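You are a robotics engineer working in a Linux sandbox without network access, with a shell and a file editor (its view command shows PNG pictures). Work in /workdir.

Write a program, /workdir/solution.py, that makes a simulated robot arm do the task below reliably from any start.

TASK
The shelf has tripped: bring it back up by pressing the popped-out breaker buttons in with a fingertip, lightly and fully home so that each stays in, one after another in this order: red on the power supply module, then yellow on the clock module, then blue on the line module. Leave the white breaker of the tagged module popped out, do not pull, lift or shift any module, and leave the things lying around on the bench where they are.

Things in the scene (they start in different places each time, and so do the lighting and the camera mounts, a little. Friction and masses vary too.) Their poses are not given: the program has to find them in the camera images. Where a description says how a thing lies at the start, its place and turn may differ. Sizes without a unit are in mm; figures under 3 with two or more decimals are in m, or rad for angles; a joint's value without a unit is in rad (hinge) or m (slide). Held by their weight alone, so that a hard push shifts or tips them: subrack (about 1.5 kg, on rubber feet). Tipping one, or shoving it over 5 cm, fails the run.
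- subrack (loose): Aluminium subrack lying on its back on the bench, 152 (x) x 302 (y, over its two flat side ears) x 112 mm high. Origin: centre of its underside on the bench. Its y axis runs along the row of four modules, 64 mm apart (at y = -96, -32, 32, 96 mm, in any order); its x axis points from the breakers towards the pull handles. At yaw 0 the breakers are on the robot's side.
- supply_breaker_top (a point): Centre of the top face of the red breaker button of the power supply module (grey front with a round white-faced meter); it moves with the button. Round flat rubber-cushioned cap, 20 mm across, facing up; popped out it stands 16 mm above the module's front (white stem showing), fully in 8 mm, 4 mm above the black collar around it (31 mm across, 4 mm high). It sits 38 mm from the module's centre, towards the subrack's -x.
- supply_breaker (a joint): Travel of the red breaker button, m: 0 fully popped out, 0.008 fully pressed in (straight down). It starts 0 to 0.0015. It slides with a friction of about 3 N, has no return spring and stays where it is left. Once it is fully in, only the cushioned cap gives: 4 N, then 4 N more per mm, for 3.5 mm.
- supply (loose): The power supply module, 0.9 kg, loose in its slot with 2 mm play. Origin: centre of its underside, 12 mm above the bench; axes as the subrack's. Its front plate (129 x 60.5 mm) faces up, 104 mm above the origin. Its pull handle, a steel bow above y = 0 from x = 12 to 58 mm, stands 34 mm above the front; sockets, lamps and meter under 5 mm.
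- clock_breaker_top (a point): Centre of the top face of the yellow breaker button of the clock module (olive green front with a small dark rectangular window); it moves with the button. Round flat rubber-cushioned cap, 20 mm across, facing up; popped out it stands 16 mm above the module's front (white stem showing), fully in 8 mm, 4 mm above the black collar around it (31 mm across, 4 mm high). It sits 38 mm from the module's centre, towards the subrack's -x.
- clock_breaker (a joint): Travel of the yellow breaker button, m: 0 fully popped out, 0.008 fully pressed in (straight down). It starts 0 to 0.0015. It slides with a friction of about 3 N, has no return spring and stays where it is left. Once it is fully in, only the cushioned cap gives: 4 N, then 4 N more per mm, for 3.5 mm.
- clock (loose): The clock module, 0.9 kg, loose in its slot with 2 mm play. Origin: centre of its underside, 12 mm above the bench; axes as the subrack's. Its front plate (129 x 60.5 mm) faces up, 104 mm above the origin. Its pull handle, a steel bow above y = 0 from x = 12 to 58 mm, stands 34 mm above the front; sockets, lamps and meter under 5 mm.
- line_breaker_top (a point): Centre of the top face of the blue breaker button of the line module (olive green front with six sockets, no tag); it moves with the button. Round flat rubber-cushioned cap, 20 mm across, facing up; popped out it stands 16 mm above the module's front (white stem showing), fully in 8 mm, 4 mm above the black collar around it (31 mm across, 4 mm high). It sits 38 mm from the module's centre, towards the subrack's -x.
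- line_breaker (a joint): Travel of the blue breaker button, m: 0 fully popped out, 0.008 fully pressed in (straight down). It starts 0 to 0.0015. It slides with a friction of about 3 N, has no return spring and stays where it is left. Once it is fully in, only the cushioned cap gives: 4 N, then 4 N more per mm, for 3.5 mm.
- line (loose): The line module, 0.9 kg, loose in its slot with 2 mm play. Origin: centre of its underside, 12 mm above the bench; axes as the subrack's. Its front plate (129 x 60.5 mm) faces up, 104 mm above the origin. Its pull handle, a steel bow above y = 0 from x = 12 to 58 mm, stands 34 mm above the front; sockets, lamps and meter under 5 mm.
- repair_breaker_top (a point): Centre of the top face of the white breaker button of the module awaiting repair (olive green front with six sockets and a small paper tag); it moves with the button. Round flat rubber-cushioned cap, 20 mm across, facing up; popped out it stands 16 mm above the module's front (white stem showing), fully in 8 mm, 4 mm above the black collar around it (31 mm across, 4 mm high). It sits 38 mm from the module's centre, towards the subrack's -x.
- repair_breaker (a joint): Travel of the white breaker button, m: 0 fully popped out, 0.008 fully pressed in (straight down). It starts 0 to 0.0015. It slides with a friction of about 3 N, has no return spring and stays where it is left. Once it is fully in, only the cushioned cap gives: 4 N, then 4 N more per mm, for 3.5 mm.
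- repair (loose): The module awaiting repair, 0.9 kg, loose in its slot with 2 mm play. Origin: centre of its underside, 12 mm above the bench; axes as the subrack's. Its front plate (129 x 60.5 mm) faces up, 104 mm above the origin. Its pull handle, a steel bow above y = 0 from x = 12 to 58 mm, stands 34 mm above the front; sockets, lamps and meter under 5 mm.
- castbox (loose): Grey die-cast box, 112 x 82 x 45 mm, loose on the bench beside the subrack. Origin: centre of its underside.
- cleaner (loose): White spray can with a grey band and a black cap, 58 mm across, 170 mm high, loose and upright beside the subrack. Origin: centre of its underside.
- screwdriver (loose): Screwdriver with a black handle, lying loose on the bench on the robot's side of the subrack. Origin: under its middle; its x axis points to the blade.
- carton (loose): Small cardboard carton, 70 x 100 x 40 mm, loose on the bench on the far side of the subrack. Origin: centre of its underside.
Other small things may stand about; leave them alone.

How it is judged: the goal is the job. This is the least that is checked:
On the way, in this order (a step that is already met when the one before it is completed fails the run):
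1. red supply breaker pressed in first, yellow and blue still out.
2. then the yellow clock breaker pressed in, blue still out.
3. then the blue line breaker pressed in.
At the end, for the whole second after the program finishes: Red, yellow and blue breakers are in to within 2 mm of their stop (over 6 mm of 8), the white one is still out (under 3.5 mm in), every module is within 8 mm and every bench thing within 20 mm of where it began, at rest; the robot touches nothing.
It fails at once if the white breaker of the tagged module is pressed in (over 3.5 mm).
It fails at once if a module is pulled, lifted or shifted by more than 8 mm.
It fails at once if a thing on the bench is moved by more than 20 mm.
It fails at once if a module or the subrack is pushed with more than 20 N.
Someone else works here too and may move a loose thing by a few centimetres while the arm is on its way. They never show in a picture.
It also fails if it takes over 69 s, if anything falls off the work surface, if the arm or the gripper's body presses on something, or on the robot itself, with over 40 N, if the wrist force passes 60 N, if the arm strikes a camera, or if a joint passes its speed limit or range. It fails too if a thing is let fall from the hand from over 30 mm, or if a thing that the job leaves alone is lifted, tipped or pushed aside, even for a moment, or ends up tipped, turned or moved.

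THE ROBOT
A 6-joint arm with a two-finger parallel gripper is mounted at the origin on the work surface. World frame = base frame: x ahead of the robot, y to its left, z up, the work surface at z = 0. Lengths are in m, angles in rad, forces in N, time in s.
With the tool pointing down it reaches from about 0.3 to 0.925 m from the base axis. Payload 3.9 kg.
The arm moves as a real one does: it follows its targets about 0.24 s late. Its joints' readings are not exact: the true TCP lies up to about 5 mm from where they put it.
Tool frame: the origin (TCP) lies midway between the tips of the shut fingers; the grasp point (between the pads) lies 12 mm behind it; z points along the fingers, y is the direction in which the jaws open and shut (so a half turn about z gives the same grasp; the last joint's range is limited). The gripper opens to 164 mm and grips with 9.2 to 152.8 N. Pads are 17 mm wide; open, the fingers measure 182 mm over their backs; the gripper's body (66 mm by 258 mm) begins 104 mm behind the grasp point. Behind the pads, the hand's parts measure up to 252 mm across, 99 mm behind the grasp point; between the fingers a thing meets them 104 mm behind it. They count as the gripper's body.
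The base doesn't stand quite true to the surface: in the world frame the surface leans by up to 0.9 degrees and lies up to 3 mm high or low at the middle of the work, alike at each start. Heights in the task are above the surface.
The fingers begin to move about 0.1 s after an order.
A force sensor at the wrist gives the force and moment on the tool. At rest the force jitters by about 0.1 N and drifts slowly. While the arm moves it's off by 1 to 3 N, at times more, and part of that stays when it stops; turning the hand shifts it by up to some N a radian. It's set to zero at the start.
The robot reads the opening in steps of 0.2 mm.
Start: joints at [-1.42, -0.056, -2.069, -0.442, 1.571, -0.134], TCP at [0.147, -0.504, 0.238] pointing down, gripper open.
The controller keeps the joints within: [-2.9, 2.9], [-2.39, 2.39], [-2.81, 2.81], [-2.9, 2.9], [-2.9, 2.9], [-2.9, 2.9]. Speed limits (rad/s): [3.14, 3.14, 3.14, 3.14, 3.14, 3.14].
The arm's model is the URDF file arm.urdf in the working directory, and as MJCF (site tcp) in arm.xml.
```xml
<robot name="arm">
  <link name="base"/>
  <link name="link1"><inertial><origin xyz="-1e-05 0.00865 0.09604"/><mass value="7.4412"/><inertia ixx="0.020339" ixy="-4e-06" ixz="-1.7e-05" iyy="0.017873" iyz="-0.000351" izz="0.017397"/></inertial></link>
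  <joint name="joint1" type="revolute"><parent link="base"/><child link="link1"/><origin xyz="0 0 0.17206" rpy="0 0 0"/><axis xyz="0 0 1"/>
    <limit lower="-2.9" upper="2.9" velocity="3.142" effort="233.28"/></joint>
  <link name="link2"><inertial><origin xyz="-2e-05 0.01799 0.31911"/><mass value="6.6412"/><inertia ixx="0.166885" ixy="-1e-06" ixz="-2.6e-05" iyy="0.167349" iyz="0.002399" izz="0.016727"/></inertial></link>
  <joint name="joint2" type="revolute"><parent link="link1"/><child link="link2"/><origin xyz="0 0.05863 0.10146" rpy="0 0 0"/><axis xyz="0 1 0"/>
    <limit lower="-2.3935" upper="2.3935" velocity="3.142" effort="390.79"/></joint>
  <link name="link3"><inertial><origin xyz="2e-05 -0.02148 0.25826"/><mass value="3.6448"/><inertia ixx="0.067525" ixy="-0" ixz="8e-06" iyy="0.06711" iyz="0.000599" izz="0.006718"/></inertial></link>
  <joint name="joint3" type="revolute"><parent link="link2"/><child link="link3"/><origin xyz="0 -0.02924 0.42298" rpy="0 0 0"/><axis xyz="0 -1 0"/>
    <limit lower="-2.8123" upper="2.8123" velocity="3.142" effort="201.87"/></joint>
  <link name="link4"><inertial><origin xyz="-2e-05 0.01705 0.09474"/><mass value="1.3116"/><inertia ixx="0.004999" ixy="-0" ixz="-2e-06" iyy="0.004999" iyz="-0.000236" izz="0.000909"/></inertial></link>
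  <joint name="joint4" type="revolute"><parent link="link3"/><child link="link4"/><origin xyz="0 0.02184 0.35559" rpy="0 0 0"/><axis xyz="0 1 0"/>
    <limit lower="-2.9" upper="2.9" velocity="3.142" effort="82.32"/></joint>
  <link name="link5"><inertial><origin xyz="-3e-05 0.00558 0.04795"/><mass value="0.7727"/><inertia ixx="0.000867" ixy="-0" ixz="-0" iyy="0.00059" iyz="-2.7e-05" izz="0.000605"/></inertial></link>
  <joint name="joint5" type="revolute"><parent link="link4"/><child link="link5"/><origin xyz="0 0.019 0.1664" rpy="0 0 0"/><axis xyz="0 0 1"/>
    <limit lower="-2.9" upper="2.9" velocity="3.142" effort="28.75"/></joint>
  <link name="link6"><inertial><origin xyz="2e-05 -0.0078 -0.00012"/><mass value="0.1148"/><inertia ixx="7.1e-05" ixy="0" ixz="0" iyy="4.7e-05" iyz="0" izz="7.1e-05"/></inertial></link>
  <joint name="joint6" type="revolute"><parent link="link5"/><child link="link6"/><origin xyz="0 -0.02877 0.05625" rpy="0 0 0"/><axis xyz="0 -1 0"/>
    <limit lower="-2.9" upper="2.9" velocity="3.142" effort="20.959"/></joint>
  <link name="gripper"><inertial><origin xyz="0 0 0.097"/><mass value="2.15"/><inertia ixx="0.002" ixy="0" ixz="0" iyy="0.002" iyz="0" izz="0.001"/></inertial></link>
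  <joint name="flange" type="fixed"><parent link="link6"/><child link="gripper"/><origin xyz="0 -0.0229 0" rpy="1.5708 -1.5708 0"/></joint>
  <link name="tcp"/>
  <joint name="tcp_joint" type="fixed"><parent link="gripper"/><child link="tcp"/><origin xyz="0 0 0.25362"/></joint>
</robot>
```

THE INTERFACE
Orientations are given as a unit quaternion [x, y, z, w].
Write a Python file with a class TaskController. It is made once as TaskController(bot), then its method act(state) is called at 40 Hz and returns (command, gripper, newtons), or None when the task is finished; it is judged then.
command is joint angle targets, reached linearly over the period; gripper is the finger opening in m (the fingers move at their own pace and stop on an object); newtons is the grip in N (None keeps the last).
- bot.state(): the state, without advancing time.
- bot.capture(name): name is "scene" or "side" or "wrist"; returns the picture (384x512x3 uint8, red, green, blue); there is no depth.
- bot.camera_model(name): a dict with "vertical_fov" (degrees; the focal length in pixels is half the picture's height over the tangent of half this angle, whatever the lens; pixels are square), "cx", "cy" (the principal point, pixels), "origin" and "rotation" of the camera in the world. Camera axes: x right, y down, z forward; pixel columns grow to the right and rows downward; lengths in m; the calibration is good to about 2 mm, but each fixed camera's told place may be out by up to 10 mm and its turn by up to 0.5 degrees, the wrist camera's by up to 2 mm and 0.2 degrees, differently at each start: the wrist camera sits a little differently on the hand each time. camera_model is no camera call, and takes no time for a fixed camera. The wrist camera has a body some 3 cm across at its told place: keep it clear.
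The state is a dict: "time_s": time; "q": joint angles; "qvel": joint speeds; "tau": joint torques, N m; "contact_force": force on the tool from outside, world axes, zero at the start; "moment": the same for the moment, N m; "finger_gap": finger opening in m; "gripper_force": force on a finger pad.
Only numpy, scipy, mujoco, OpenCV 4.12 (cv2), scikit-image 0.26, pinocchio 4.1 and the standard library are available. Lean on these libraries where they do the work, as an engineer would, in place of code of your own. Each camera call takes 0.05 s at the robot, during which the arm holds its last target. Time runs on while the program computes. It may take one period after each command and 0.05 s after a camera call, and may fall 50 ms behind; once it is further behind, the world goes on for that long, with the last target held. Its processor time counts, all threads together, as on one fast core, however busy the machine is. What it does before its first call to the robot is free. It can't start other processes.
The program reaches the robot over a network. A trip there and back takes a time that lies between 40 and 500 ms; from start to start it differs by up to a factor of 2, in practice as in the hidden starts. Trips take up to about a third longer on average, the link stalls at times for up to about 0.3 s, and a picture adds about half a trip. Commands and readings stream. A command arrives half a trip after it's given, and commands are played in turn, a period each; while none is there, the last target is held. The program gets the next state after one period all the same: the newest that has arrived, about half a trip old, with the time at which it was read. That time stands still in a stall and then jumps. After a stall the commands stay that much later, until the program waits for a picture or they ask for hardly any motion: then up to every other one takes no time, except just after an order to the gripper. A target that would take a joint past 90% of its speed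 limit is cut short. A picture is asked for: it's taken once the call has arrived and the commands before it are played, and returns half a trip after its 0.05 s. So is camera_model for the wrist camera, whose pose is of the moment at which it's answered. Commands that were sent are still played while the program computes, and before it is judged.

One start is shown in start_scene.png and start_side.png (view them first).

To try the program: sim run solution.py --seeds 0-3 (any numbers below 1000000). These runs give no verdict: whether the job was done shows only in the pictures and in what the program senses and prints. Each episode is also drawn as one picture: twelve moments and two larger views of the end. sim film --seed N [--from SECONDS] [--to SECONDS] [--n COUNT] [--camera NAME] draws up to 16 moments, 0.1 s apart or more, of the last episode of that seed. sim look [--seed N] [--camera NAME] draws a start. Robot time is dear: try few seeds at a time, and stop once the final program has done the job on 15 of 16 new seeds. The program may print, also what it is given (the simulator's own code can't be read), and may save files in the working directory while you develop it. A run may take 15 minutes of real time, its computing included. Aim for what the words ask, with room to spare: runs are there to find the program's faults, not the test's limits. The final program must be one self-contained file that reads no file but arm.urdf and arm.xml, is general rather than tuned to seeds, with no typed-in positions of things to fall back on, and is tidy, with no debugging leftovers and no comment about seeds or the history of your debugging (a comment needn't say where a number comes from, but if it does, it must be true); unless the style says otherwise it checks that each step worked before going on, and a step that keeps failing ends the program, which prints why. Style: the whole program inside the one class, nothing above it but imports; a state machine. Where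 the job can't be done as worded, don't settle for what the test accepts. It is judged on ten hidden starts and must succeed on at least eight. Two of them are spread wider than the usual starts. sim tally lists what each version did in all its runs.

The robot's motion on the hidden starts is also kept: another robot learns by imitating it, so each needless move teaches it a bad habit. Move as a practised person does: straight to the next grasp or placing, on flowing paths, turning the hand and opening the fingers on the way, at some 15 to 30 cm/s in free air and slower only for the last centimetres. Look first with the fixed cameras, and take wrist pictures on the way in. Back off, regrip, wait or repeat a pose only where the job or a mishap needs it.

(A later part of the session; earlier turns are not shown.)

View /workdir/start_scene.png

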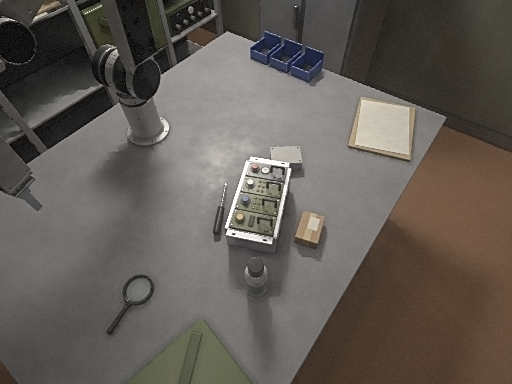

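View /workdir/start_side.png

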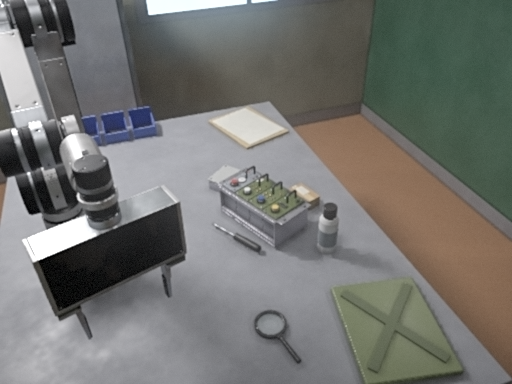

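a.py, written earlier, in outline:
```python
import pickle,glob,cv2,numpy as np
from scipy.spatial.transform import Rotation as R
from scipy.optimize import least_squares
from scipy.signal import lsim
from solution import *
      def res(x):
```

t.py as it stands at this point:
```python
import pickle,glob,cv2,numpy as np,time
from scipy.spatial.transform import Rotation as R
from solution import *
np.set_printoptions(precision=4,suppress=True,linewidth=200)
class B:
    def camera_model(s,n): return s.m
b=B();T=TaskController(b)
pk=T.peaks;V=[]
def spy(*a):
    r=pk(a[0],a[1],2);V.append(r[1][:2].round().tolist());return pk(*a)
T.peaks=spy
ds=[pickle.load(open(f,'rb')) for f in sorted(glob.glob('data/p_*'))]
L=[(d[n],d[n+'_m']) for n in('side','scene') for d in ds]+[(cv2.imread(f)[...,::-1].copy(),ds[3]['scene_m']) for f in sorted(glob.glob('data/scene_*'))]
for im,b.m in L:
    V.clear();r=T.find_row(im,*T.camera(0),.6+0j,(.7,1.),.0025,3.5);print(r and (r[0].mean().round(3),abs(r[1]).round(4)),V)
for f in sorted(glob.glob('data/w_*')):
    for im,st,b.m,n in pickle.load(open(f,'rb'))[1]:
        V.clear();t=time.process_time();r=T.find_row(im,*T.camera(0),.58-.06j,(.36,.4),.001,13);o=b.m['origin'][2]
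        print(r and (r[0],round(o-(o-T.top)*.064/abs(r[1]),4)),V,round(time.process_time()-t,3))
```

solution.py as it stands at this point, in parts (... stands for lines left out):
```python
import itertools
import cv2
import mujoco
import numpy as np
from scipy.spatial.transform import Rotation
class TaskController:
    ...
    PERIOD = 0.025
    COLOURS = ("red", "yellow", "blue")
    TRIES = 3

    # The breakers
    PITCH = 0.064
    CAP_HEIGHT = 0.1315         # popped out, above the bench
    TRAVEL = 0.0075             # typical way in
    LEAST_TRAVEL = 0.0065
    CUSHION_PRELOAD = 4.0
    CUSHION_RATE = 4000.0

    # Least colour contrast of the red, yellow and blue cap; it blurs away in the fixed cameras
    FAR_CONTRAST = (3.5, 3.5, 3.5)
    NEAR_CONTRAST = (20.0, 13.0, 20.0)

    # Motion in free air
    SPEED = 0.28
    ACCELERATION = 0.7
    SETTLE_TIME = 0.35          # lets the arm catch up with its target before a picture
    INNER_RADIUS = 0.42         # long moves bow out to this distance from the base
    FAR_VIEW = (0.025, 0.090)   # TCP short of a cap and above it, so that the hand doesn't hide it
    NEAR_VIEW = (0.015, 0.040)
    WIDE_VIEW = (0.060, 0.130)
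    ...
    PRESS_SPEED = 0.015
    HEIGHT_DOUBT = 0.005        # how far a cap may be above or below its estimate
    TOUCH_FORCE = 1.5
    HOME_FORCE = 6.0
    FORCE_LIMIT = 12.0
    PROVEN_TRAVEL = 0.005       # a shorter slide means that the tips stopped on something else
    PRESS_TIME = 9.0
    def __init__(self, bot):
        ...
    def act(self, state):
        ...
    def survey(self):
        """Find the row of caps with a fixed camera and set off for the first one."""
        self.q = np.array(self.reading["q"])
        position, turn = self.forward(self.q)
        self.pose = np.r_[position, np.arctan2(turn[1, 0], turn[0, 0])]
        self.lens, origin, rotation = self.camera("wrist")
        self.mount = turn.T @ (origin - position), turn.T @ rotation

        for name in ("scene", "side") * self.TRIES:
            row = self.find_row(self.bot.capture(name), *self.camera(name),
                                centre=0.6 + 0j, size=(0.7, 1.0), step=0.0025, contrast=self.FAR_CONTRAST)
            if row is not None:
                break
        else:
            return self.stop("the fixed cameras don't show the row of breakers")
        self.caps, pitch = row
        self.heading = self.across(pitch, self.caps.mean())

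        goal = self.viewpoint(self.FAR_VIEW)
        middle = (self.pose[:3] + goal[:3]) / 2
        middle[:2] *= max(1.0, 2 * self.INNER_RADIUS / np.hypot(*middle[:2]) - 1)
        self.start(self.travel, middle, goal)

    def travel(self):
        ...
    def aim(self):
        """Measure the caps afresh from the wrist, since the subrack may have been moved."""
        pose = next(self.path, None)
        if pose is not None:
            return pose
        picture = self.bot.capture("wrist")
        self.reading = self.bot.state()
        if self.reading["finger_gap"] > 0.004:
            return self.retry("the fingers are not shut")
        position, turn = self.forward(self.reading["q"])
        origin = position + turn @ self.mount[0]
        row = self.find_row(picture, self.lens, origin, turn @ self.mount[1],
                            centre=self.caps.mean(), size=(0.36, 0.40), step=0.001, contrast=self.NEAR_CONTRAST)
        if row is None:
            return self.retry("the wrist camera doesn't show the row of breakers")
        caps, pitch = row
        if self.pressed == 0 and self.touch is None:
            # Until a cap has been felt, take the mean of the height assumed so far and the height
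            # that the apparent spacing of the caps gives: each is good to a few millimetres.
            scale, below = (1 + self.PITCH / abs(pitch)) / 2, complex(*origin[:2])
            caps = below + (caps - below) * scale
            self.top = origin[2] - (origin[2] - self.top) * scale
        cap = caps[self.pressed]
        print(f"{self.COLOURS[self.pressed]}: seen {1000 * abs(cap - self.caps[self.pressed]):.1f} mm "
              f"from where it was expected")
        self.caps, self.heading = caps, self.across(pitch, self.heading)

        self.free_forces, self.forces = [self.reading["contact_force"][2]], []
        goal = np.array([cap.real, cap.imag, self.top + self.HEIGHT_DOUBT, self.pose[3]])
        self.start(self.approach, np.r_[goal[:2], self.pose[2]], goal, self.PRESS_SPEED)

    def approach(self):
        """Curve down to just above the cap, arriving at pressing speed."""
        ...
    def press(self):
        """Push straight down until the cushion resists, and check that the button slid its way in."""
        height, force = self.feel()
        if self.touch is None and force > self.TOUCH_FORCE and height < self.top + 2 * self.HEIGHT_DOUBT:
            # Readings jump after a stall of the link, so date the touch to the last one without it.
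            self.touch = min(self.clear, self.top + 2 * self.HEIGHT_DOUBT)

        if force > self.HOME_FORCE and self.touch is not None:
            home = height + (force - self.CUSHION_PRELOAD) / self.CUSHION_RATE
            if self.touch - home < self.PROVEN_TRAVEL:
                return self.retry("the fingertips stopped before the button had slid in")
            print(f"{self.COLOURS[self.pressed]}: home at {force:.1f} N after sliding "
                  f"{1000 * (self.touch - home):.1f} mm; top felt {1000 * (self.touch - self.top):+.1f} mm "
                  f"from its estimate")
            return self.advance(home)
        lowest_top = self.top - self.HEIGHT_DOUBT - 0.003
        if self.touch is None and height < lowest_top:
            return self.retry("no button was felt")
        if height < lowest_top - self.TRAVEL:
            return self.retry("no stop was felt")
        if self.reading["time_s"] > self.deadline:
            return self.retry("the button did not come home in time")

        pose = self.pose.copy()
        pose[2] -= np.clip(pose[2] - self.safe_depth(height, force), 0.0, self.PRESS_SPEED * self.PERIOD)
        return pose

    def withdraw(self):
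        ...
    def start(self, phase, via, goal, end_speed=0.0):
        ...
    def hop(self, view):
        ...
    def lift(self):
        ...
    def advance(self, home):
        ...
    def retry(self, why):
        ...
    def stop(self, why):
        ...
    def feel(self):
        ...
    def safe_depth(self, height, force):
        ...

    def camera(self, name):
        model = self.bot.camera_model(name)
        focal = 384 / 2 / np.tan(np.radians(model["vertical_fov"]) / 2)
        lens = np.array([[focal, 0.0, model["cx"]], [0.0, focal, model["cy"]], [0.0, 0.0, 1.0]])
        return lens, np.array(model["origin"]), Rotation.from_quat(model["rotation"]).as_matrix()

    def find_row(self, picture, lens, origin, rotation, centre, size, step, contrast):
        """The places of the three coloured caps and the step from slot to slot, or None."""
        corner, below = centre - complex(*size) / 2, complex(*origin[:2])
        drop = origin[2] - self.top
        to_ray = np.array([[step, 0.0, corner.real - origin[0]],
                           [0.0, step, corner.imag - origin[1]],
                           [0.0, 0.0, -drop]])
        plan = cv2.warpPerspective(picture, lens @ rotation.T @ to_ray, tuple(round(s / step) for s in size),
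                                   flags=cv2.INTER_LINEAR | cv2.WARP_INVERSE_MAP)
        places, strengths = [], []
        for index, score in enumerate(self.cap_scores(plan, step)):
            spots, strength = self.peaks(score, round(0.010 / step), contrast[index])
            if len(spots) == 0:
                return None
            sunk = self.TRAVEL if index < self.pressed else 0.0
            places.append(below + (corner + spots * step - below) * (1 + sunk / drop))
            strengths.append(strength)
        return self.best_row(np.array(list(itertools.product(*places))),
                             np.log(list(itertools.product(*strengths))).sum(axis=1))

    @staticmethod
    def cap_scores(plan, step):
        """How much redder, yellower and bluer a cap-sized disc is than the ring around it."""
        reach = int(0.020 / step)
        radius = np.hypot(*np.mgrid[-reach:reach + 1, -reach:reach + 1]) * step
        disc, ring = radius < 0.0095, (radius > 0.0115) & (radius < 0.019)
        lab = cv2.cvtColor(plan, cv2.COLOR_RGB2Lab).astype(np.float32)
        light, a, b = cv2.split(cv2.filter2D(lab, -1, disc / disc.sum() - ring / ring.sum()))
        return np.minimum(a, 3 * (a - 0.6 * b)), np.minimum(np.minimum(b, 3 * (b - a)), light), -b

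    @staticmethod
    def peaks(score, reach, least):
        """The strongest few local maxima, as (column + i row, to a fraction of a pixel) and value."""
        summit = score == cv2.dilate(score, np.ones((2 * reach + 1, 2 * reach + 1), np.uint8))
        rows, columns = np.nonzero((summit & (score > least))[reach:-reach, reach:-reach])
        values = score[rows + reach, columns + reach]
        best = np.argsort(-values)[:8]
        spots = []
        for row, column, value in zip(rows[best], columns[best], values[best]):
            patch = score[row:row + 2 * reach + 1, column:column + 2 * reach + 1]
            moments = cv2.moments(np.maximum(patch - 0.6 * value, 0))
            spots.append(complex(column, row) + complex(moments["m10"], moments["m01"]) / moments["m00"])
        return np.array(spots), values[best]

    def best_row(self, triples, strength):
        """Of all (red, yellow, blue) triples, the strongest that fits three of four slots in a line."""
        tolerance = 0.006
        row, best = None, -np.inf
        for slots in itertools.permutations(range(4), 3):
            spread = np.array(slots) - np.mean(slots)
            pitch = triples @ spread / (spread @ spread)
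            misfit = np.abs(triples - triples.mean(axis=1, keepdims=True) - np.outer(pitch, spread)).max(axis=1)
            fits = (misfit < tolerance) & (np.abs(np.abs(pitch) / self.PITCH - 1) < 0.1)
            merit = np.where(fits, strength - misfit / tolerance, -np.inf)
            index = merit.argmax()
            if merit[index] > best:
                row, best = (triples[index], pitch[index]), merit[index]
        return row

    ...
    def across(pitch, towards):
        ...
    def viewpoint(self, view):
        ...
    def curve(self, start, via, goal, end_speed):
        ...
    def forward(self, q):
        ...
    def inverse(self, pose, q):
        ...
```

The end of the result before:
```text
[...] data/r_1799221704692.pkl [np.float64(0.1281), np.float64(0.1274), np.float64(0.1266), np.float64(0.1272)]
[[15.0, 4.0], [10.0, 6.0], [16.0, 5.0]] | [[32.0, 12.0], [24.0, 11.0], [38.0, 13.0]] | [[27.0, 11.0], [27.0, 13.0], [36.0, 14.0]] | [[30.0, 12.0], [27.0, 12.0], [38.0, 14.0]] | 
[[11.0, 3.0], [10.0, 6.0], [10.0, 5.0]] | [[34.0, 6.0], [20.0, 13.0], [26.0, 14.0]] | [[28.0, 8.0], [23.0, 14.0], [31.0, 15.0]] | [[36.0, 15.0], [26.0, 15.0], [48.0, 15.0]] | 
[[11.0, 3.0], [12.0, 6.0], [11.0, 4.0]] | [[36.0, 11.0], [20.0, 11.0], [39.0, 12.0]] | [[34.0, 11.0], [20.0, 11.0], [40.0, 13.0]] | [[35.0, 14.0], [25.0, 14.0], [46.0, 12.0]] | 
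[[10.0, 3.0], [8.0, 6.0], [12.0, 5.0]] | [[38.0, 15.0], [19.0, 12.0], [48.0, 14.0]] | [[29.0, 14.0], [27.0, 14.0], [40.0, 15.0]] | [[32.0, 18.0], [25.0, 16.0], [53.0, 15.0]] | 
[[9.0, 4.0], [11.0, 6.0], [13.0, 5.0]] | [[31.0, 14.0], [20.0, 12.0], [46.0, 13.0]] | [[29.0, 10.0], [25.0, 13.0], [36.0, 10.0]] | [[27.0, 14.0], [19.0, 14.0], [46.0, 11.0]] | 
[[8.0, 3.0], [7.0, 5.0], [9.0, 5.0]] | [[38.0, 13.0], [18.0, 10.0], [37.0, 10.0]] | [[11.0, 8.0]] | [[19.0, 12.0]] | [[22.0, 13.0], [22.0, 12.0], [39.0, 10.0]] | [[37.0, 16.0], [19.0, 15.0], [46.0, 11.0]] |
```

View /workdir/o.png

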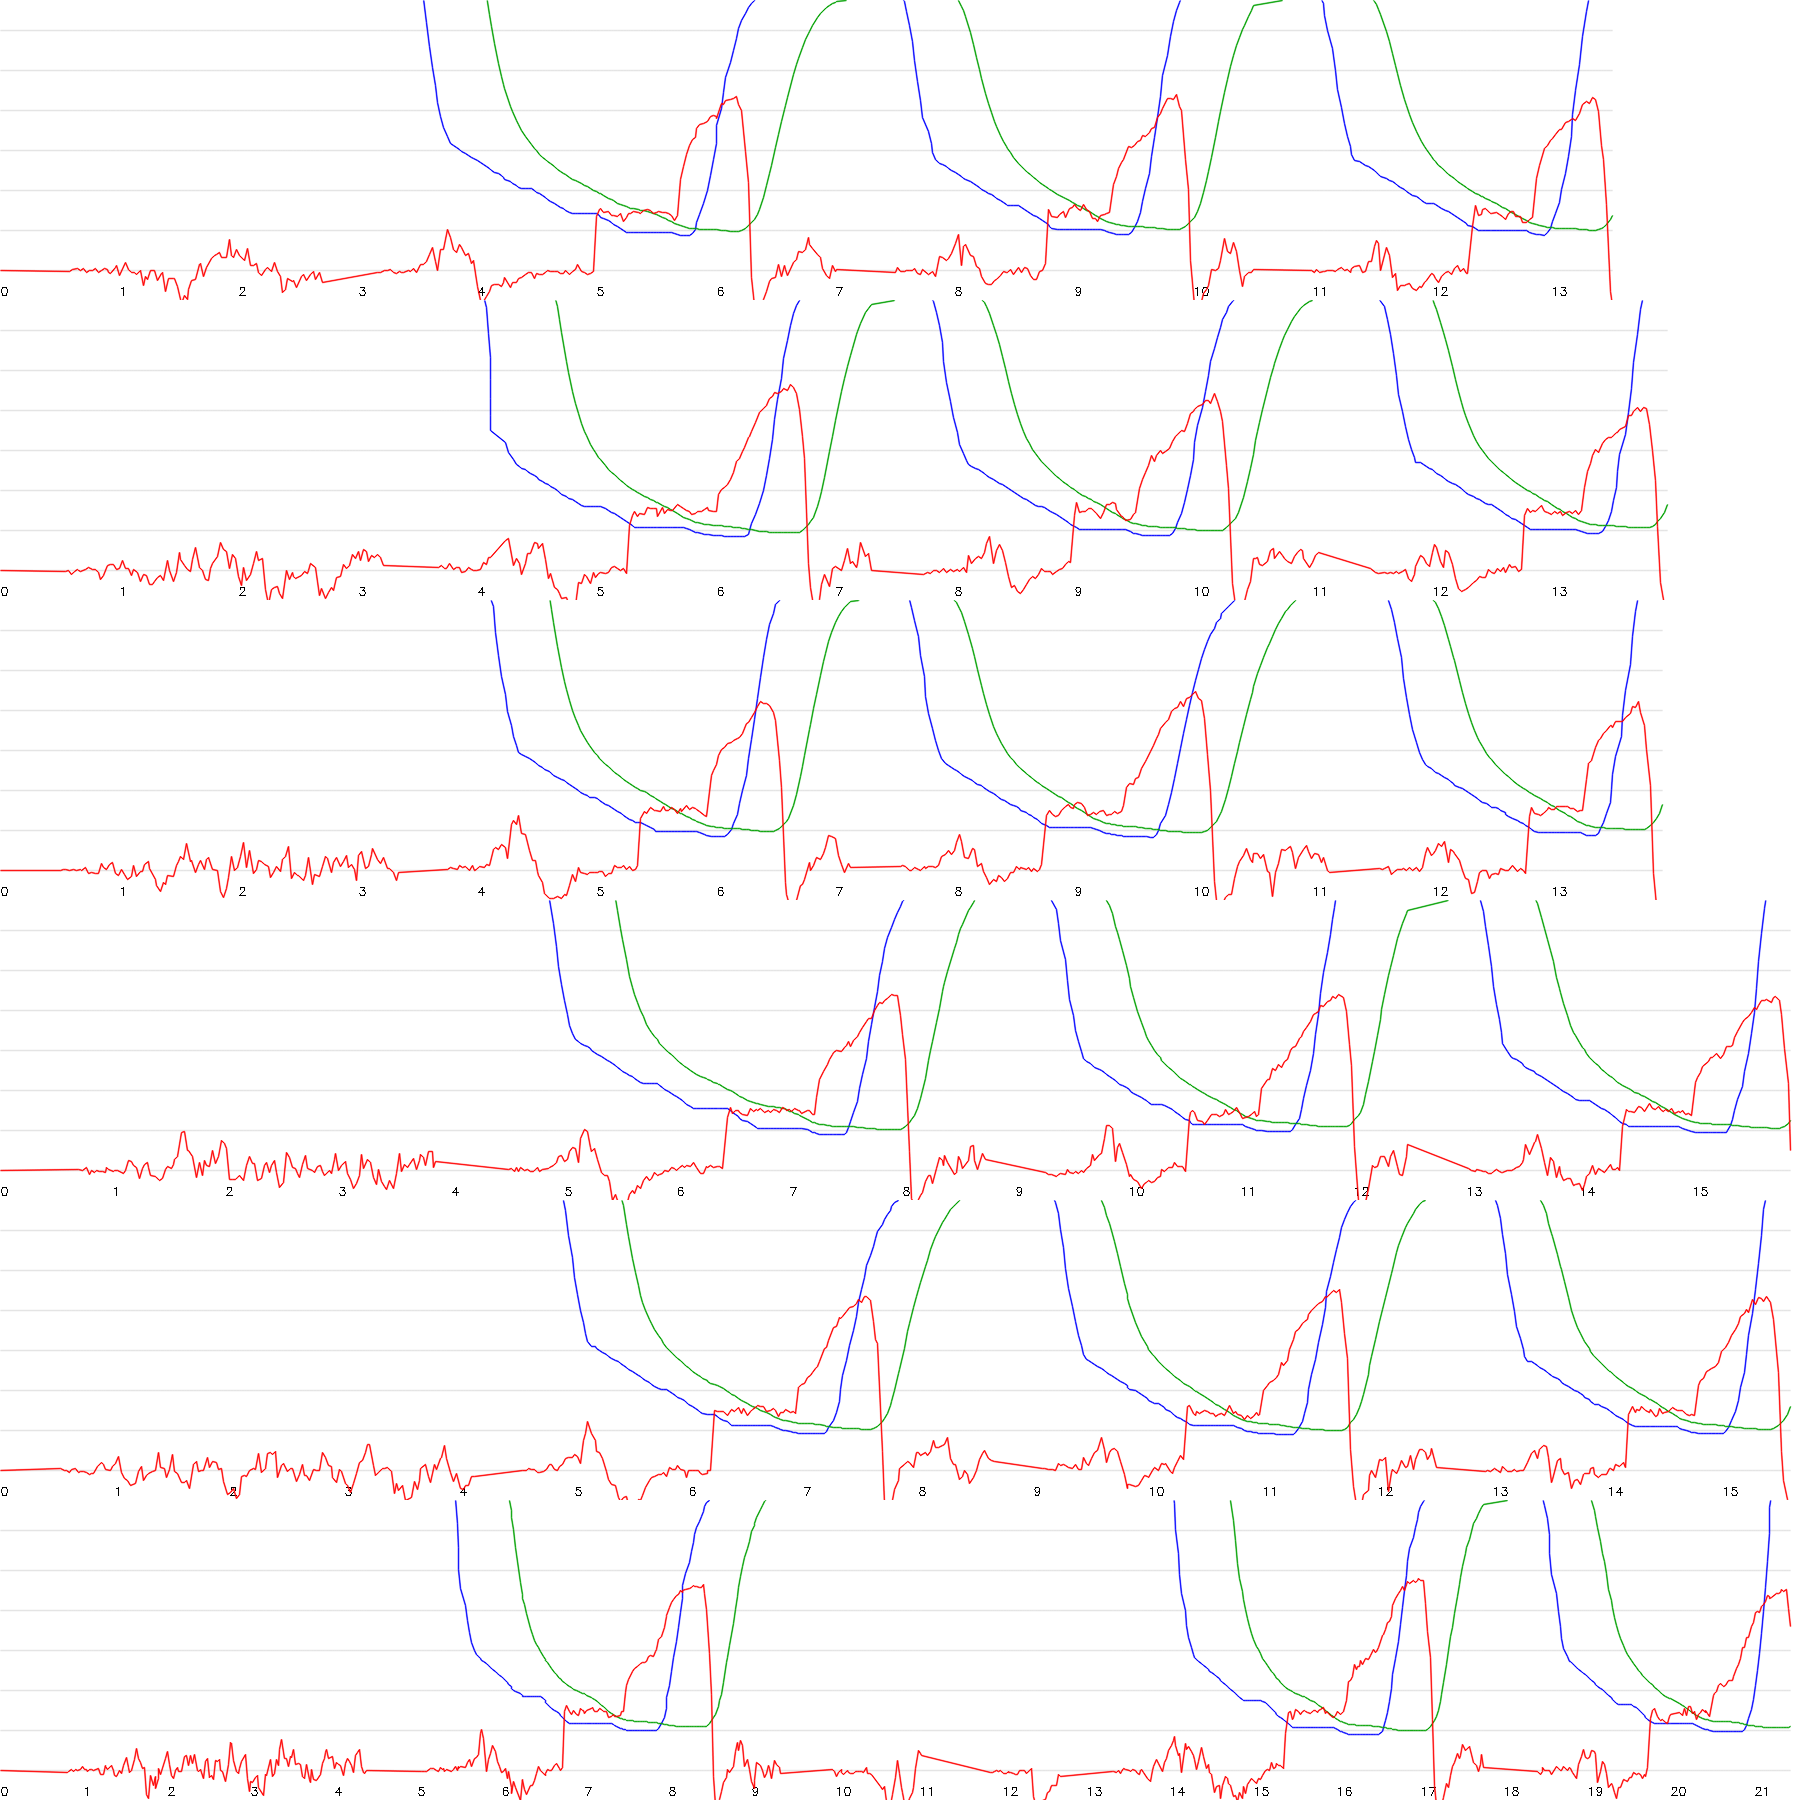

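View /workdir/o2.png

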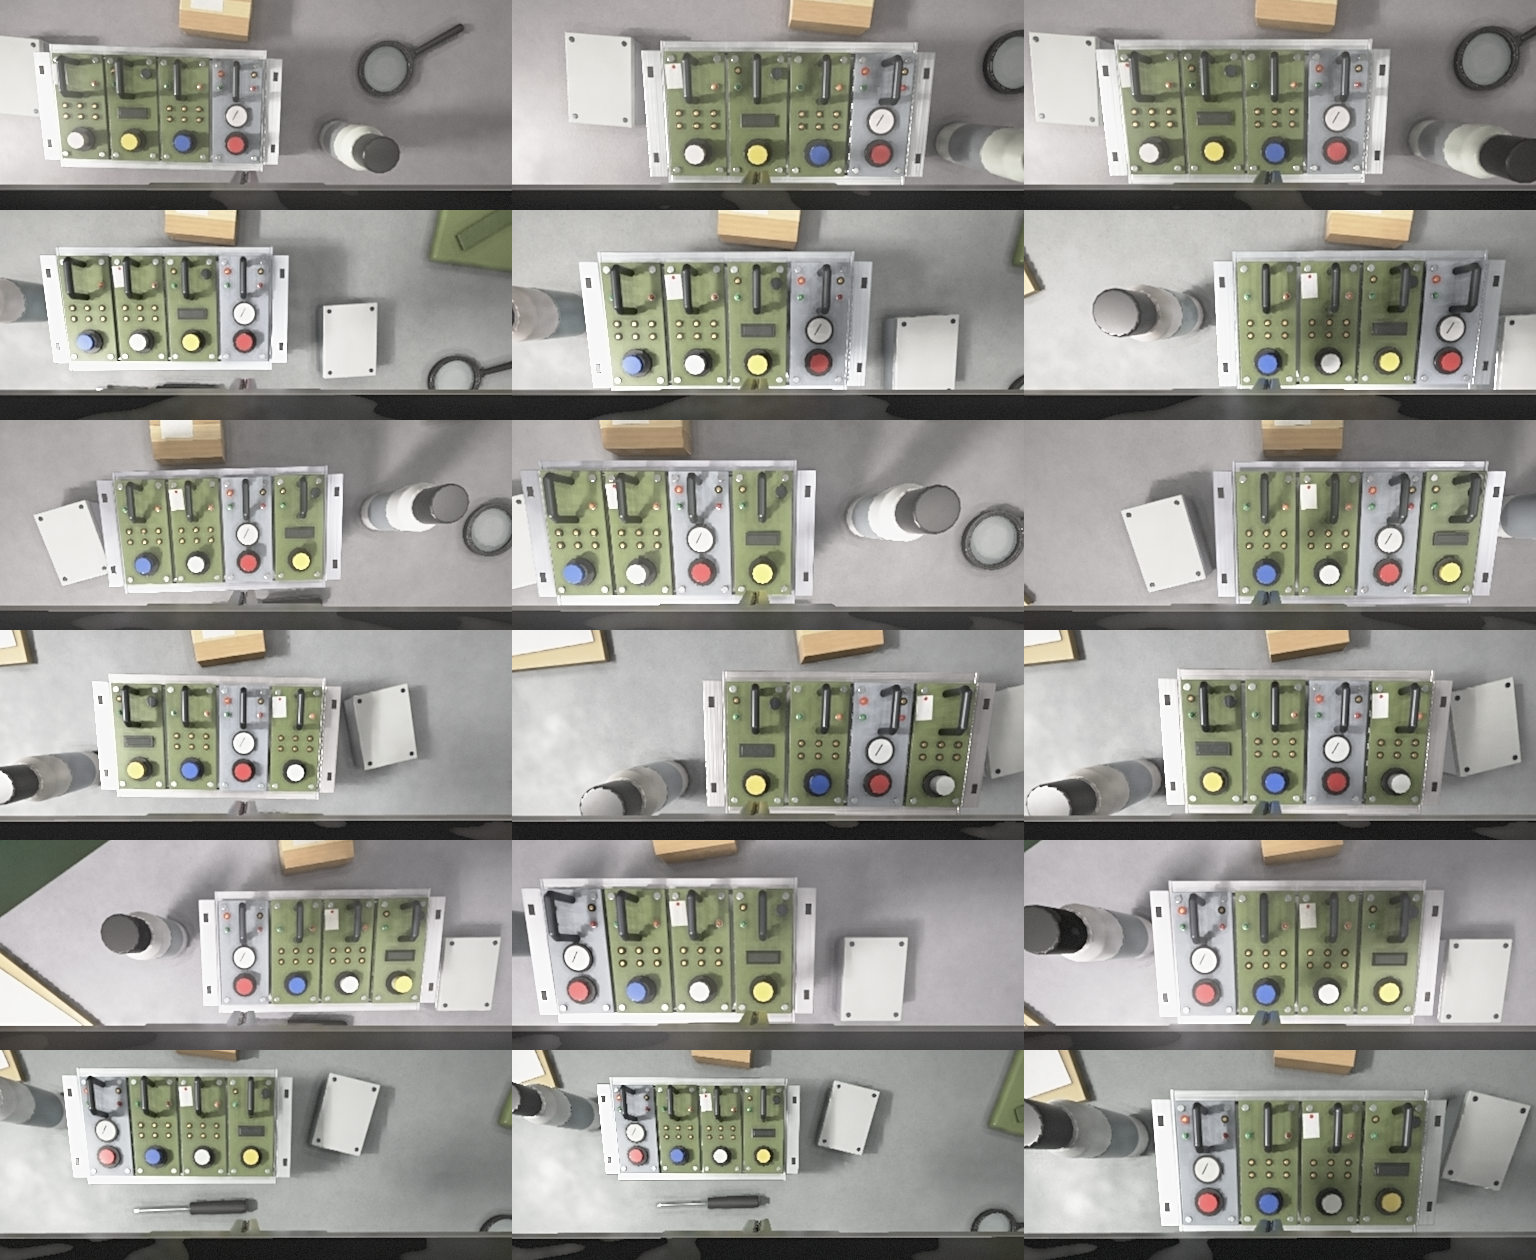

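```bash
cd /workdir; cat > f.py <<'E'
import pickle,glob,sys,numpy as np,cv2
from solution import *
T=TaskController(None);cs=T.cap_scores;P=[]
T.cap_scores=lambda p,s:(P.append(p),cs(p,s))[1]
rad=np.hypot(*np.mgrid[-16:17,-16:17]);disc=(rad<9)/(rad<9).sum();ring=((rad>11.5)&(rad<14.5))*1.;ring/=ring.sum()
for f in sorted(glob.glob('data/r_*')):
    log,pics=pickle.load(open(f,'rb'))
    for a,k,r,T.top,T.pressed in pics[1:]:
        T.find_row(*a,**{**k,'contrast':(5,5,5)});p=P[-1]
        V=p.max(2).astype('f4');lab=cv2.filter2D(cv2.cvtColor(p,cv2.COLOR_RGB2Lab).astype('f4'),-1,disc)-128
        d,g=cv2.filter2D(V,-1,disc),cv2.filter2D(V,-1,ring)
        sc=d-g;s,v=T.peaks(sc,10,20)
        print(T.pressed,[(int(vv),int(lab[round(x.imag),round(x.real),1]),int(lab[round(x.imag),round(x.real),2])) for x,vv in zip(s,v)][:7])
E
python f.py
```

```text
0 [(159, -7, 38), (139, 0, 1), (128, 42, 21), (119, 0, 1), (106, 10, -37), (63, 0, 1), (61, 0, 0)]
1 [(158, -7, 42), (131, 43, 21), (115, 0, 1), (97, 0, 0), (96, 0, 1), (89, 9, -33), (84, 1, 22)]
2 [(155, 0, 1), (143, -6, 38), (119, 0, 1), (113, 11, -38), (99, 37, 18), (79, 2, 23), (70, 0, 2)]
0 [(146, -9, 41), (134, -1, 3), (121, 38, 18), (111, 10, -38), (90, 0, 3), (79, -1, 3), (76, 0, 0)]
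1 [(164, -9, 41), (151, -1, 2), (131, 43, 20), (127, 10, -39), (99, 0, 3), (81, 0, 2), (79, 1, 19)]
2 [(156, -9, 42), (139, -1, 3), (130, 40, 18), (126, 10, -39), (89, 0, 3), (87, -1, 3), (75, 1, 10)]
0 [(166, -9, 40), (159, 0, 0), (127, 41, 20), (116, 11, -39), (115, 0, 0), (85, 0, 0), (65, 0, -3)]
1 [(170, -8, 42), (131, 0, 0), (128, 12, -41), (122, 41, 20), (115, 0, 0), (90, 0, 22), (79, 0, 12)]
2 [(161, -9, 40), (126, 13, -42), (111, 0, 0), (109, 36, 16), (102, 0, 0), (88, 0, 0), (86, 0, 22)]
0 [(127, -7, 39), (101, 1, 2), (100, 34, 16), (93, 0, 2), (81, 6, -29), (70, 0, 2), (65, 0, 0)]
1 [(151, -7, 43), (140, 0, 2), (108, 1, 2), (88, -1, 4), (78, 29, 14), (78, 6, -27), (67, 0, 2)]
2 [(149, -7, 42), (121, 0, 2), (100, 1, 2), (97, 32, 15), (89, 7, -30), (66, 5, 21), (62, 3, 15)]
0 [(150, -10, 35), (121, 0, 0), (115, 37, 17), (110, 0, 0), (97, 0, 1), (71, 0, -1), (69, 0, 0)]
1 [(158, -10, 39), (140, 0, 0), (101, 0, 1), (85, 0, 1), (80, 3, -23), (70, 30, 14), (66, 2, 19)]
2 [(149, -9, 41), (122, 0, 1), (121, 10, -40), (104, 0, 1), (96, 38, 18), (90, 0, 2), (90, 0, 2)]
0 [(148, -10, 37), (138, 0, 1), (111, 39, 19), (107, 0, 1), (95, 0, 3), (90, 5, -30), (67, 1, -1)]
1 [(148, -10, 37), (108, 37, 17), (106, 0, 0), (98, 0, 1), (80, 0, 1), (80, 5, -31), (77, 0, 1)]
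2 [(149, 0, 1), (141, -10, 39), (115, 8, -37), (111, 37, 18), (108, 0, 1), (91, 0, 4), (89, 0, -1)]
0 [(168, 0, 0), (128, 41, 20), (119, 9, -39), (113, -8, 31), (110, 0, 0), (84, 0, 2), (68, 0, -2)]
1 [(164, -8, 43), (117, 0, 1), (101, 0, 2), (97, 0, 2), (86, 9, -33), (82, 31, 15), (69, 0, 2)]
2 [(148, -8, 39), (131, 12, -44), (124, 0, 1), (124, 0, 1), (93, 34, 17), (90, 0, 2), (63, 4, 18)]
0 [(139, 0, 0), (120, 8, -37), (120, -9, 33), (103, 34, 15), (102, 0, 0), (73, 0, 0), (71, 0, 5)]
1 [(153, -9, 41), (132, 0, 1), (118, 0, 0), (95, 5, -29), (94, 0, 21), (93, 0, 3), (89, 31, 13)]
2 [(153, 0, 0), (150, -9, 33), (122, 9, -38), (103, 0, 0), (94, 30, 13), (81, 1, 22), (71, 1, 14)]
0 [(129, 41, 21), (108, -1, 4), (103, 0, 2), (91, -1, 3), (84, -3, 28), (83, 7, -30), (59, -1, 0)]
1 [(159, -7, 41), (149, 0, 2), (99, 0, 1), (91, 0, 1), (89, 5, -27), (79, 0, 0), (76, 0, 0)]
1 [(166, -7, 40), (158, 0, 2), (105, 7, -31), (93, 0, 2), (93, 0, 1), (91, 20, 9), (90, 2, 23)]
1 [(172, -7, 39), (168, 0, 2), (105, 7, -31), (100, 25, 11), (94, 0, 2), (94, 0, 1), (66, -1, 1)]
2 [(120, 39, 18), (107, -1, 2), (107, 10, -38), (99, 0, 2), (98, -3, 29), (94, -1, 3), (75, 0, 12)]
```

```bash
cd /workdir; python - <<'E'
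s=open('solution.py').read()
def rep(a,b):
    global s
    assert s.count(a)==1,a
    s=s.replace(a,b)
def between(a,b,new):
    global s
    i=s.index(a);j=s.index(b,i);s=s[:i]+new+s[j:]
between("    # Least colour contrast","    # Motion in free air",'''    # Least colour contrast of the red, yellow and blue cap
    FAINT = (3.5, 3.5, 3.5)     # seen from afar or in glare, when the row's shape vouches for it
    DISTINCT = (19.0, 13.0, 16.0)   # the cap about to be pressed, seen from the wrist
    UNMOVED = 0.010             # a cap this near its expected place has not been moved

''')
between('''            row = self.find_row(self.bot.capture(name)''',"            if row is not None",'''            row = self.best_row(self.candidates(self.bot.capture(name), *self.camera(name), centre=0.6 + 0j,
                                                size=(0.7, 1.0), step=0.0025, contrast=self.FAINT))
''')
between('''        position, turn = self.forward(self.reading["q"])
        origin''',"        self.free_forces, self.forces = [self.reading",'''        expected = self.caps[self.pressed]
        if not self.locate(picture):
            return self.retry("the wrist camera doesn't show the breaker")
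        cap = self.caps[self.pressed]
        print(f"{self.COLOURS[self.pressed]}: seen {1000 * abs(cap - expected):.1f} mm from where it was expected")

''')
between("    def find_row(","        corner, below",'''    def locate(self, picture):
        """Update the caps' places from a wrist picture; False if it doesn't show the next cap."""
        position, turn = self.forward(self.reading["q"])
        origin = position + turn @ self.mount[0]
        contrast = list(self.FAINT)
        contrast[self.pressed] = self.DISTINCT[self.pressed]
        found = self.candidates(picture, self.lens, origin, turn @ self.mount[1],
                                centre=self.caps.mean(), size=(0.36, 0.40), step=0.001, contrast=contrast)
        if self.pressed > 0:
            for place in found[self.pressed][0]:
                if abs(place - self.caps[self.pressed]) < self.UNMOVED:
                    self.caps[self.pressed] = place
                    return True

        row = self.best_row(found)
        if row is None:
            return False
        self.caps, pitch = row
        self.heading = self.across(pitch, self.heading)
        if self.pressed == 0 and self.touch is None:
            # Until a cap has been felt, take the mean of the height assumed so far and the height
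            # that the apparent spacing of the caps gives: each is good to a few millimetres.
            scale, below = (1 + self.PITCH / abs(pitch)) / 2, complex(*origin[:2])
            self.caps = below + (self.caps - below) * scale
            self.top = origin[2] - (origin[2] - self.top) * scale
        return True

    def candidates(self, picture, lens, origin, rotation, centre, size, step, contrast):
        """For each colour, the places and strengths of cap-like spots in a plan view at cap height."""
''')
between("        places, strengths = [], []","    @staticmethod\n    def cap_scores",'''        found = []
        for index, score in enumerate(self.cap_scores(plan, step)):
            spots, strengths = self.peaks(score, round(0.010 / step), contrast[index])
            sunk = self.TRAVEL if index < self.pressed else 0.0
            found.append((below + (corner + spots * step - below) * (1 + sunk / drop), strengths))
        return found

''')
rep('''        return np.minimum(a, 3 * (a - 0.6 * b)), np.minimum(np.minimum(b, 3 * (b - a)), light), -b
''','''        # A white cap is also bluer than the olive around it, so blue must be blue in itself too.
        blueness = 128 - cv2.filter2D(lab[:, :, 2], -1, disc / disc.sum())
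        return (np.minimum(a, 3 * (a - 0.6 * b)),
                np.minimum(np.minimum(b, 3 * (b - a)), light),
                np.minimum(-b, 2 * blueness + 2))
''')
between("    def best_row(","        tolerance = 0.006",'''    def best_row(self, found):
        """The strongest (red, yellow, blue) places that fit three of four slots in a line, and the
        step from slot to slot; None if there are none."""
        places, strengths = zip(*found)
        if min(map(len, places)) == 0:
            return None
        triples = np.array(list(itertools.product(*places)))
        strength = np.log(list(itertools.product(*strengths))).sum(axis=1)
''')
open('solution.py','w').write(s)
E
cat > t.py <<'E'
import pickle,glob,cv2,numpy as np,time
from solution import *
np.set_printoptions(precision=4,suppress=True,linewidth=200)
class B:
    def camera_model(s,n): return s.m
b=B();T=TaskController(b)
ds=[pickle.load(open(f,'rb')) for f in sorted(glob.glob('data/p_*'))]
L=[(d[n],d[n+'_m']) for n in('side','scene') for d in ds]+[(cv2.imread(f)[...,::-1].copy(),ds[3]['scene_m']) for f in sorted(glob.glob('data/scene_*'))]
def show(F,r): 
    if r is None: return None,[f[1][:2].round().tolist() for f in F]
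    I=[np.argmin(abs(f[0]-x)) for f,x in zip(F,r[0])]
    return r[0].mean().round(3),[(int(i),int(f[1][i]),int(np.r_[np.delete(f[1],i),0][0])) for f,i in zip(F,I)]
for im,b.m in L:
    F=T.candidates(im,*T.camera(0),.6+0j,(.7,1.),.0025,T.FAINT);print(*show(F,T.best_row(F)))
for f in sorted(glob.glob('data/r_*')):
    for a,k,r,T.top,T.pressed in pickle.load(open(f,'rb'))[1]:
        F=T.candidates(*a,**{**k,'contrast':T.FAINT});print(k['step'],T.pressed,*show(F,T.best_row(F)))
E
python t.py
```

```text
(0.581-0.001j) [(0, 11, 4), (1, 6, 7), (0, 15, 4)]
(0.558-0.106j) [(0, 7, 0), (0, 5, 4), (0, 10, 3)]
(0.602-0.149j) [(0, 11, 4), (0, 9, 4), (0, 13, 3)]
(0.556-0.086j) [(0, 4, 3), (0, 7, 4), (0, 11, 3)]
(0.588+0.015j) [(0, 14, 4), (0, 10, 7), (0, 17, 0)]
(0.56-0.092j) [(0, 12, 4), (0, 7, 5), (0, 14, 0)]
(0.603-0.139j) [(0, 12, 4), (0, 9, 5), (0, 12, 0)]
(0.548-0.086j) [(0, 11, 5), (0, 9, 6), (0, 16, 0)]
(0.536-0.033j) [(0, 10, 3), (0, 8, 5), (0, 13, 0)]
(0.518+0.081j) [(0, 9, 3), (0, 8, 5), (0, 13, 0)]
(0.562+0.103j) [(0, 10, 3), (0, 8, 6), (0, 12, 0)]
(0.55+0.022j) [(0, 13, 3), (0, 8, 5), (0, 14, 0)]
(0.542-0.148j) [(0, 12, 0), (0, 9, 5), (0, 12, 0)]
(0.544+0.127j) [(0, 10, 4), (0, 9, 6), (0, 15, 4)]
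(0.432+0.064j) [(0, 12, 3), (0, 7, 6), (0, 13, 0)]
(0.561-0.027j) [(0, 11, 3), (0, 8, 5), (0, 11, 0)]
(0.505+0.019j) [(0, 11, 4), (0, 8, 5), (0, 15, 0)]
(0.536+0.073j) [(0, 9, 3), (0, 8, 5), (0, 12, 0)]
(0.484-0.091j) [(0, 12, 4), (0, 9, 5), (0, 15, 0)]
(0.499+0.02j) [(0, 10, 0), (0, 8, 5), (0, 10, 0)]
(0.522-0.15j) [(0, 7, 4), (0, 10, 5), (0, 14, 0)]
(0.494+0.002j) [(0, 9, 3), (0, 7, 5), (0, 13, 0)]
(0.586-0.058j) [(0, 11, 5), (0, 9, 6), (0, 16, 0)]
(0.596-0.175j) [(0, 15, 4), (0, 10, 6), (0, 15, 0)]
(0.589-0.074j) [(0, 15, 4), (0, 10, 5), (0, 13, 0)]
(0.593-0.125j) [(0, 14, 5), (0, 10, 6), (0, 17, 0)]
(0.531+0.046j) [(0, 9, 0), (0, 7, 5), (0, 7, 0)]
(0.496+0j) [(0, 11, 3), (0, 9, 6), (0, 13, 0)]
(0.501+0.008j) [(0, 12, 5), (0, 10, 6), (0, 17, 0)]
(0.566-0.015j) [(0, 10, 4), (0, 8, 5), (0, 14, 0)]
(0.44+0.104j) [(0, 8, 3), (0, 7, 6), (0, 12, 0)]
(0.437+0.039j) [(0, 6, 3), (0, 8, 5), (0, 12, 0)]
(0.557-0.009j) [(0, 9, 4), (0, 6, 5), (0, 12, 0)]
(0.527+0.028j) [(0, 11, 0), (0, 9, 5), (0, 12, 0)]
(0.569-0.112j) [(0, 14, 4), (0, 11, 6), (0, 16, 3)]
(0.636-0.124j) [(0, 13, 3), (0, 9, 5), (0, 13, 0)]
(0.619-0.1j) [(0, 13, 5), (0, 10, 6), (0, 17, 0)]
(0.473+0.094j) [(0, 8, 3), (0, 7, 5), (0, 11, 0)]
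0.0025 0 (0.603-0.139j) [(0, 12, 3), (0, 9, 5), (0, 12, 0)]
0.001 0 (0.607-0.137j) [(0, 38, 15), (0, 23, 11), (0, 45, 7)]
0.001 1 (0.605-0.14j) [(0, 39, 13), (0, 27, 12), (0, 40, 7)]
0.001 2 (0.604-0.137j) [(0, 34, 15), (0, 24, 13), (0, 46, 7)]
0.0025 0 (0.588+0.015j) [(0, 14, 4), (0, 10, 7), (0, 17, 0)]
0.001 0 (0.578+0.024j) [(0, 34, 14), (0, 25, 12), (0, 45, 7)]
0.001 1 (0.578+0.02j) [(0, 39, 14), (0, 26, 14), (0, 46, 7)]
0.001 2 (0.576+0.023j) [(0, 36, 14), (0, 25, 14), (0, 45, 7)]
0.0025 0 (0.548-0.086j) [(0, 11, 5), (0, 9, 6), (0, 16, 0)]
0.001 0 (0.545-0.087j) [(0, 37, 16), (0, 23, 12), (0, 48, 7)]
0.001 1 (0.543-0.092j) [(0, 38, 17), (0, 25, 12), (0, 50, 7)]
0.001 2 (0.544-0.092j) [(0, 33, 18), (0, 24, 15), (0, 52, 9)]
0.0025 0 (0.466-0.161j) [(0, 15, 4), (0, 9, 5), (0, 15, 0)]
0.001 0 (0.462-0.146j) [(0, 31, 11), (0, 23, 10), (0, 37, 4)]
0.001 1 (0.459-0.144j) [(0, 27, 11), (0, 27, 13), (0, 36, 4)]
0.001 2 (0.458-0.147j) [(0, 29, 12), (0, 26, 11), (0, 38, 4)]
0.0025 0 (0.575-0.028j) [(0, 11, 0), (0, 9, 6), (0, 10, 0)]
0.001 0 (0.581-0.028j) [(0, 33, 6), (0, 19, 12), (0, 25, 7)]
0.001 1 (0.578-0.026j) [(0, 27, 7), (0, 23, 14), (0, 31, 6)]
0.001 2 (0.578-0.024j) [(0, 35, 15), (0, 26, 14), (0, 47, 6)]
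0.0025 0 (0.6-0.059j) [(0, 10, 0), (0, 11, 6), (0, 10, 0)]
0.001 0 (0.591-0.058j) [(0, 35, 11), (0, 20, 11), (0, 39, 6)]
0.001 1 (0.589-0.06j) [(0, 34, 10), (0, 20, 11), (0, 39, 5)]
0.001 2 (0.589-0.057j) [(0, 34, 14), (0, 24, 13), (0, 45, 6)]
0.0025 0 (0.606+0.102j) [(0, 10, 0), (0, 7, 6), (0, 11, 0)]
0.001 0 (0.6+0.105j) [(0, 38, 15), (0, 18, 12), (0, 47, 7)]
0.001 1 (0.596+0.107j) [(0, 28, 14), (0, 26, 13), (0, 40, 6)]
0.001 2 (0.598+0.104j) [(0, 31, 17), (0, 24, 15), (0, 52, 7)]
0.0025 0 (0.62+0.061j) [(0, 9, 3), (0, 11, 6), (0, 12, 0)]
0.001 0 (0.612+0.071j) [(0, 30, 13), (0, 19, 11), (0, 46, 6)]
0.001 1 (0.61+0.067j) [(0, 28, 10), (0, 25, 13), (0, 36, 6)]
0.001 2 (0.611+0.07j) [(0, 27, 14), (0, 19, 13), (0, 46, 6)]
0.0025 0 (0.578+0.122j) [(0, 7, 0), (0, 7, 5), (0, 8, 0)]
0.001 0 (0.585+0.123j) [(0, 38, 12), (0, 17, 10), (0, 37, 7)]
0.001 1 (0.585+0.116j) [(1, 8, 10), (0, 26, 11), (0, 35, 4)]
0.001 1 (0.585+0.119j) [(0, 19, 12), (0, 23, 11), (0, 38, 5)]
0.001 1 (0.585+0.12j) [(0, 22, 12), (0, 22, 12), (0, 39, 5)]
0.001 2 (0.584+0.121j) [(0, 36, 15), (0, 18, 14), (0, 45, 7)]
```

```bash
cd /workdir; python - <<'E'
s=open('solution.py').read()
def rep(a,b):
    global s
    assert s.count(a)==1,a
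    s=s.replace(a,b)
rep('''        if self.pressed > 0:
            for place in found[self.pressed][0]:
                if abs(place - self.caps[self.pressed]) < self.UNMOVED:
                    self.caps[self.pressed] = place
                    return True
''','''        places = found[self.pressed][0]
        if self.pressed > 0 and len(places) > 0 and abs(places[0] - self.caps[self.pressed]) < self.UNMOVED:
            self.caps[self.pressed] = places[0]
            return True
''')
rep('''    FAINT = (3.5, 3.5, 3.5)     # seen from afar or in glare, when the row's shape vouches for it
    DISTINCT = (19.0, 13.0, 16.0)   # the cap about to be pressed, seen from the wrist
    UNMOVED = 0.010             # a cap this near its expected place has not been moved
''','''    FAINT = (3.5, 3.5, 3.5)     # seen from afar or in glare, when the row's shape vouches for it
    DISTINCT = (19, 16, 16)     # the cap about to be pressed, seen from the wrist
''')
rep('''    CUSHION_PRELOAD''' + " = 4.0\n    CUSHION_RATE = 4000.0\n",'''    CUSHION_PRELOAD = 4.0
    CUSHION_RATE = 4000.0
    UNMOVED = 0.010             # a cap seen this near its expected place has not been moved
''')
rep('"""For each colour, the places and strengths of cap-like spots in a plan view at cap height."""','"""For each colour, the places and strengths of cap-like spots, strongest first."""')
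open('solution.py','w').write(s)
E
(sed 's/^class TaskController/class Base/' solution.py; cat <<'E'
import os
class TaskController(Base):
    seen=-1
    def viewpoint(s,view):
        if s.pressed>s.seen:
            s.seen=s.pressed
            k=(int(abs(s.caps[0])*1e5)+s.pressed)%4
            d=(0.045,0.04j,-0.035,-0.04j)[k]*s.heading
            s.caps=s.caps+d; print('  injected',k)
        return super().viewpoint(view)
E
) > dbg.py; sim run dbg.py --seeds 200-202
```

```text
seed 200: ran (17.66 s)
  peaks (forces smoothed over 0.04 s; joint_speed as a share of its limit): {'wrist_N': 11.08, 'joint_speed': 0.23}
  printed:
      injected 2
    red: seen 29.9 mm from where it was expected
    red: home at 6.1 N after sliding 6.9 mm; top felt -1.7 mm from its estimate
      injected 1
    yellow: seen 44.5 mm from where it was expected
    yellow: home at 6.1 N after sliding 7.4 mm; top felt -0.3 mm from its estimate
      injected 1
    blue: seen 36.5 mm from where it was expected
    blue: home at 6.7 N after sliding 7.3 mm; top felt +0.6 mm from its estimate
    all three breakers are in
seed 201: ran (17.67 s)
  peaks (forces smoothed over 0.04 s; joint_speed as a share of its limit): {'wrist_N': 9.46, 'joint_speed': 0.21}
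  printed:
      injected 1
    red: seen 40.5 mm from where it was expected
    red: home at 6.3 N after sliding 7.4 mm; top felt -1.9 mm from its estimate
      injected 2
    yellow: seen 33.8 mm from where it was expected
    yellow: home at 6.8 N after sliding 8.3 mm; top felt +0.5 mm from its estimate
      injected 2
    blue: seen 33.9 mm from where it was expected
    blue: home at 6.2 N after sliding 7.5 mm; top felt +0.4 mm from its estimate
    all three breakers are in
seed 202: ran (15.78 s)
  peaks (forces smoothed over 0.04 s; joint_speed as a share of its limit): {'wrist_N': 9.21, 'joint_speed': 0.19}
  printed:
      injected 1
    red: seen 25.7 mm from where it was expected
    red: home at 6.1 N after sliding 7.6 mm; top felt -2.3 mm from its estimate
      injected 2
    yellow: seen 31.8 mm from where it was expected
    yellow: home at 6.0 N after sliding 8.2 mm; top felt +1.0 mm from its estimate
      injected 1
    blue: seen 38.8 mm from where it was expected
    blue: home at 6.1 N after sliding 8.5 mm; top felt +1.3 mm from its estimate
    all three breakers are in
seed 200 drawn, picture: /workdir/pics/film_19_200.png
seed 201 drawn, picture: /workdir/pics/film_19_201.png
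seed 202 drawn, picture: /workdir/pics/film_19_202.png
3 run
```

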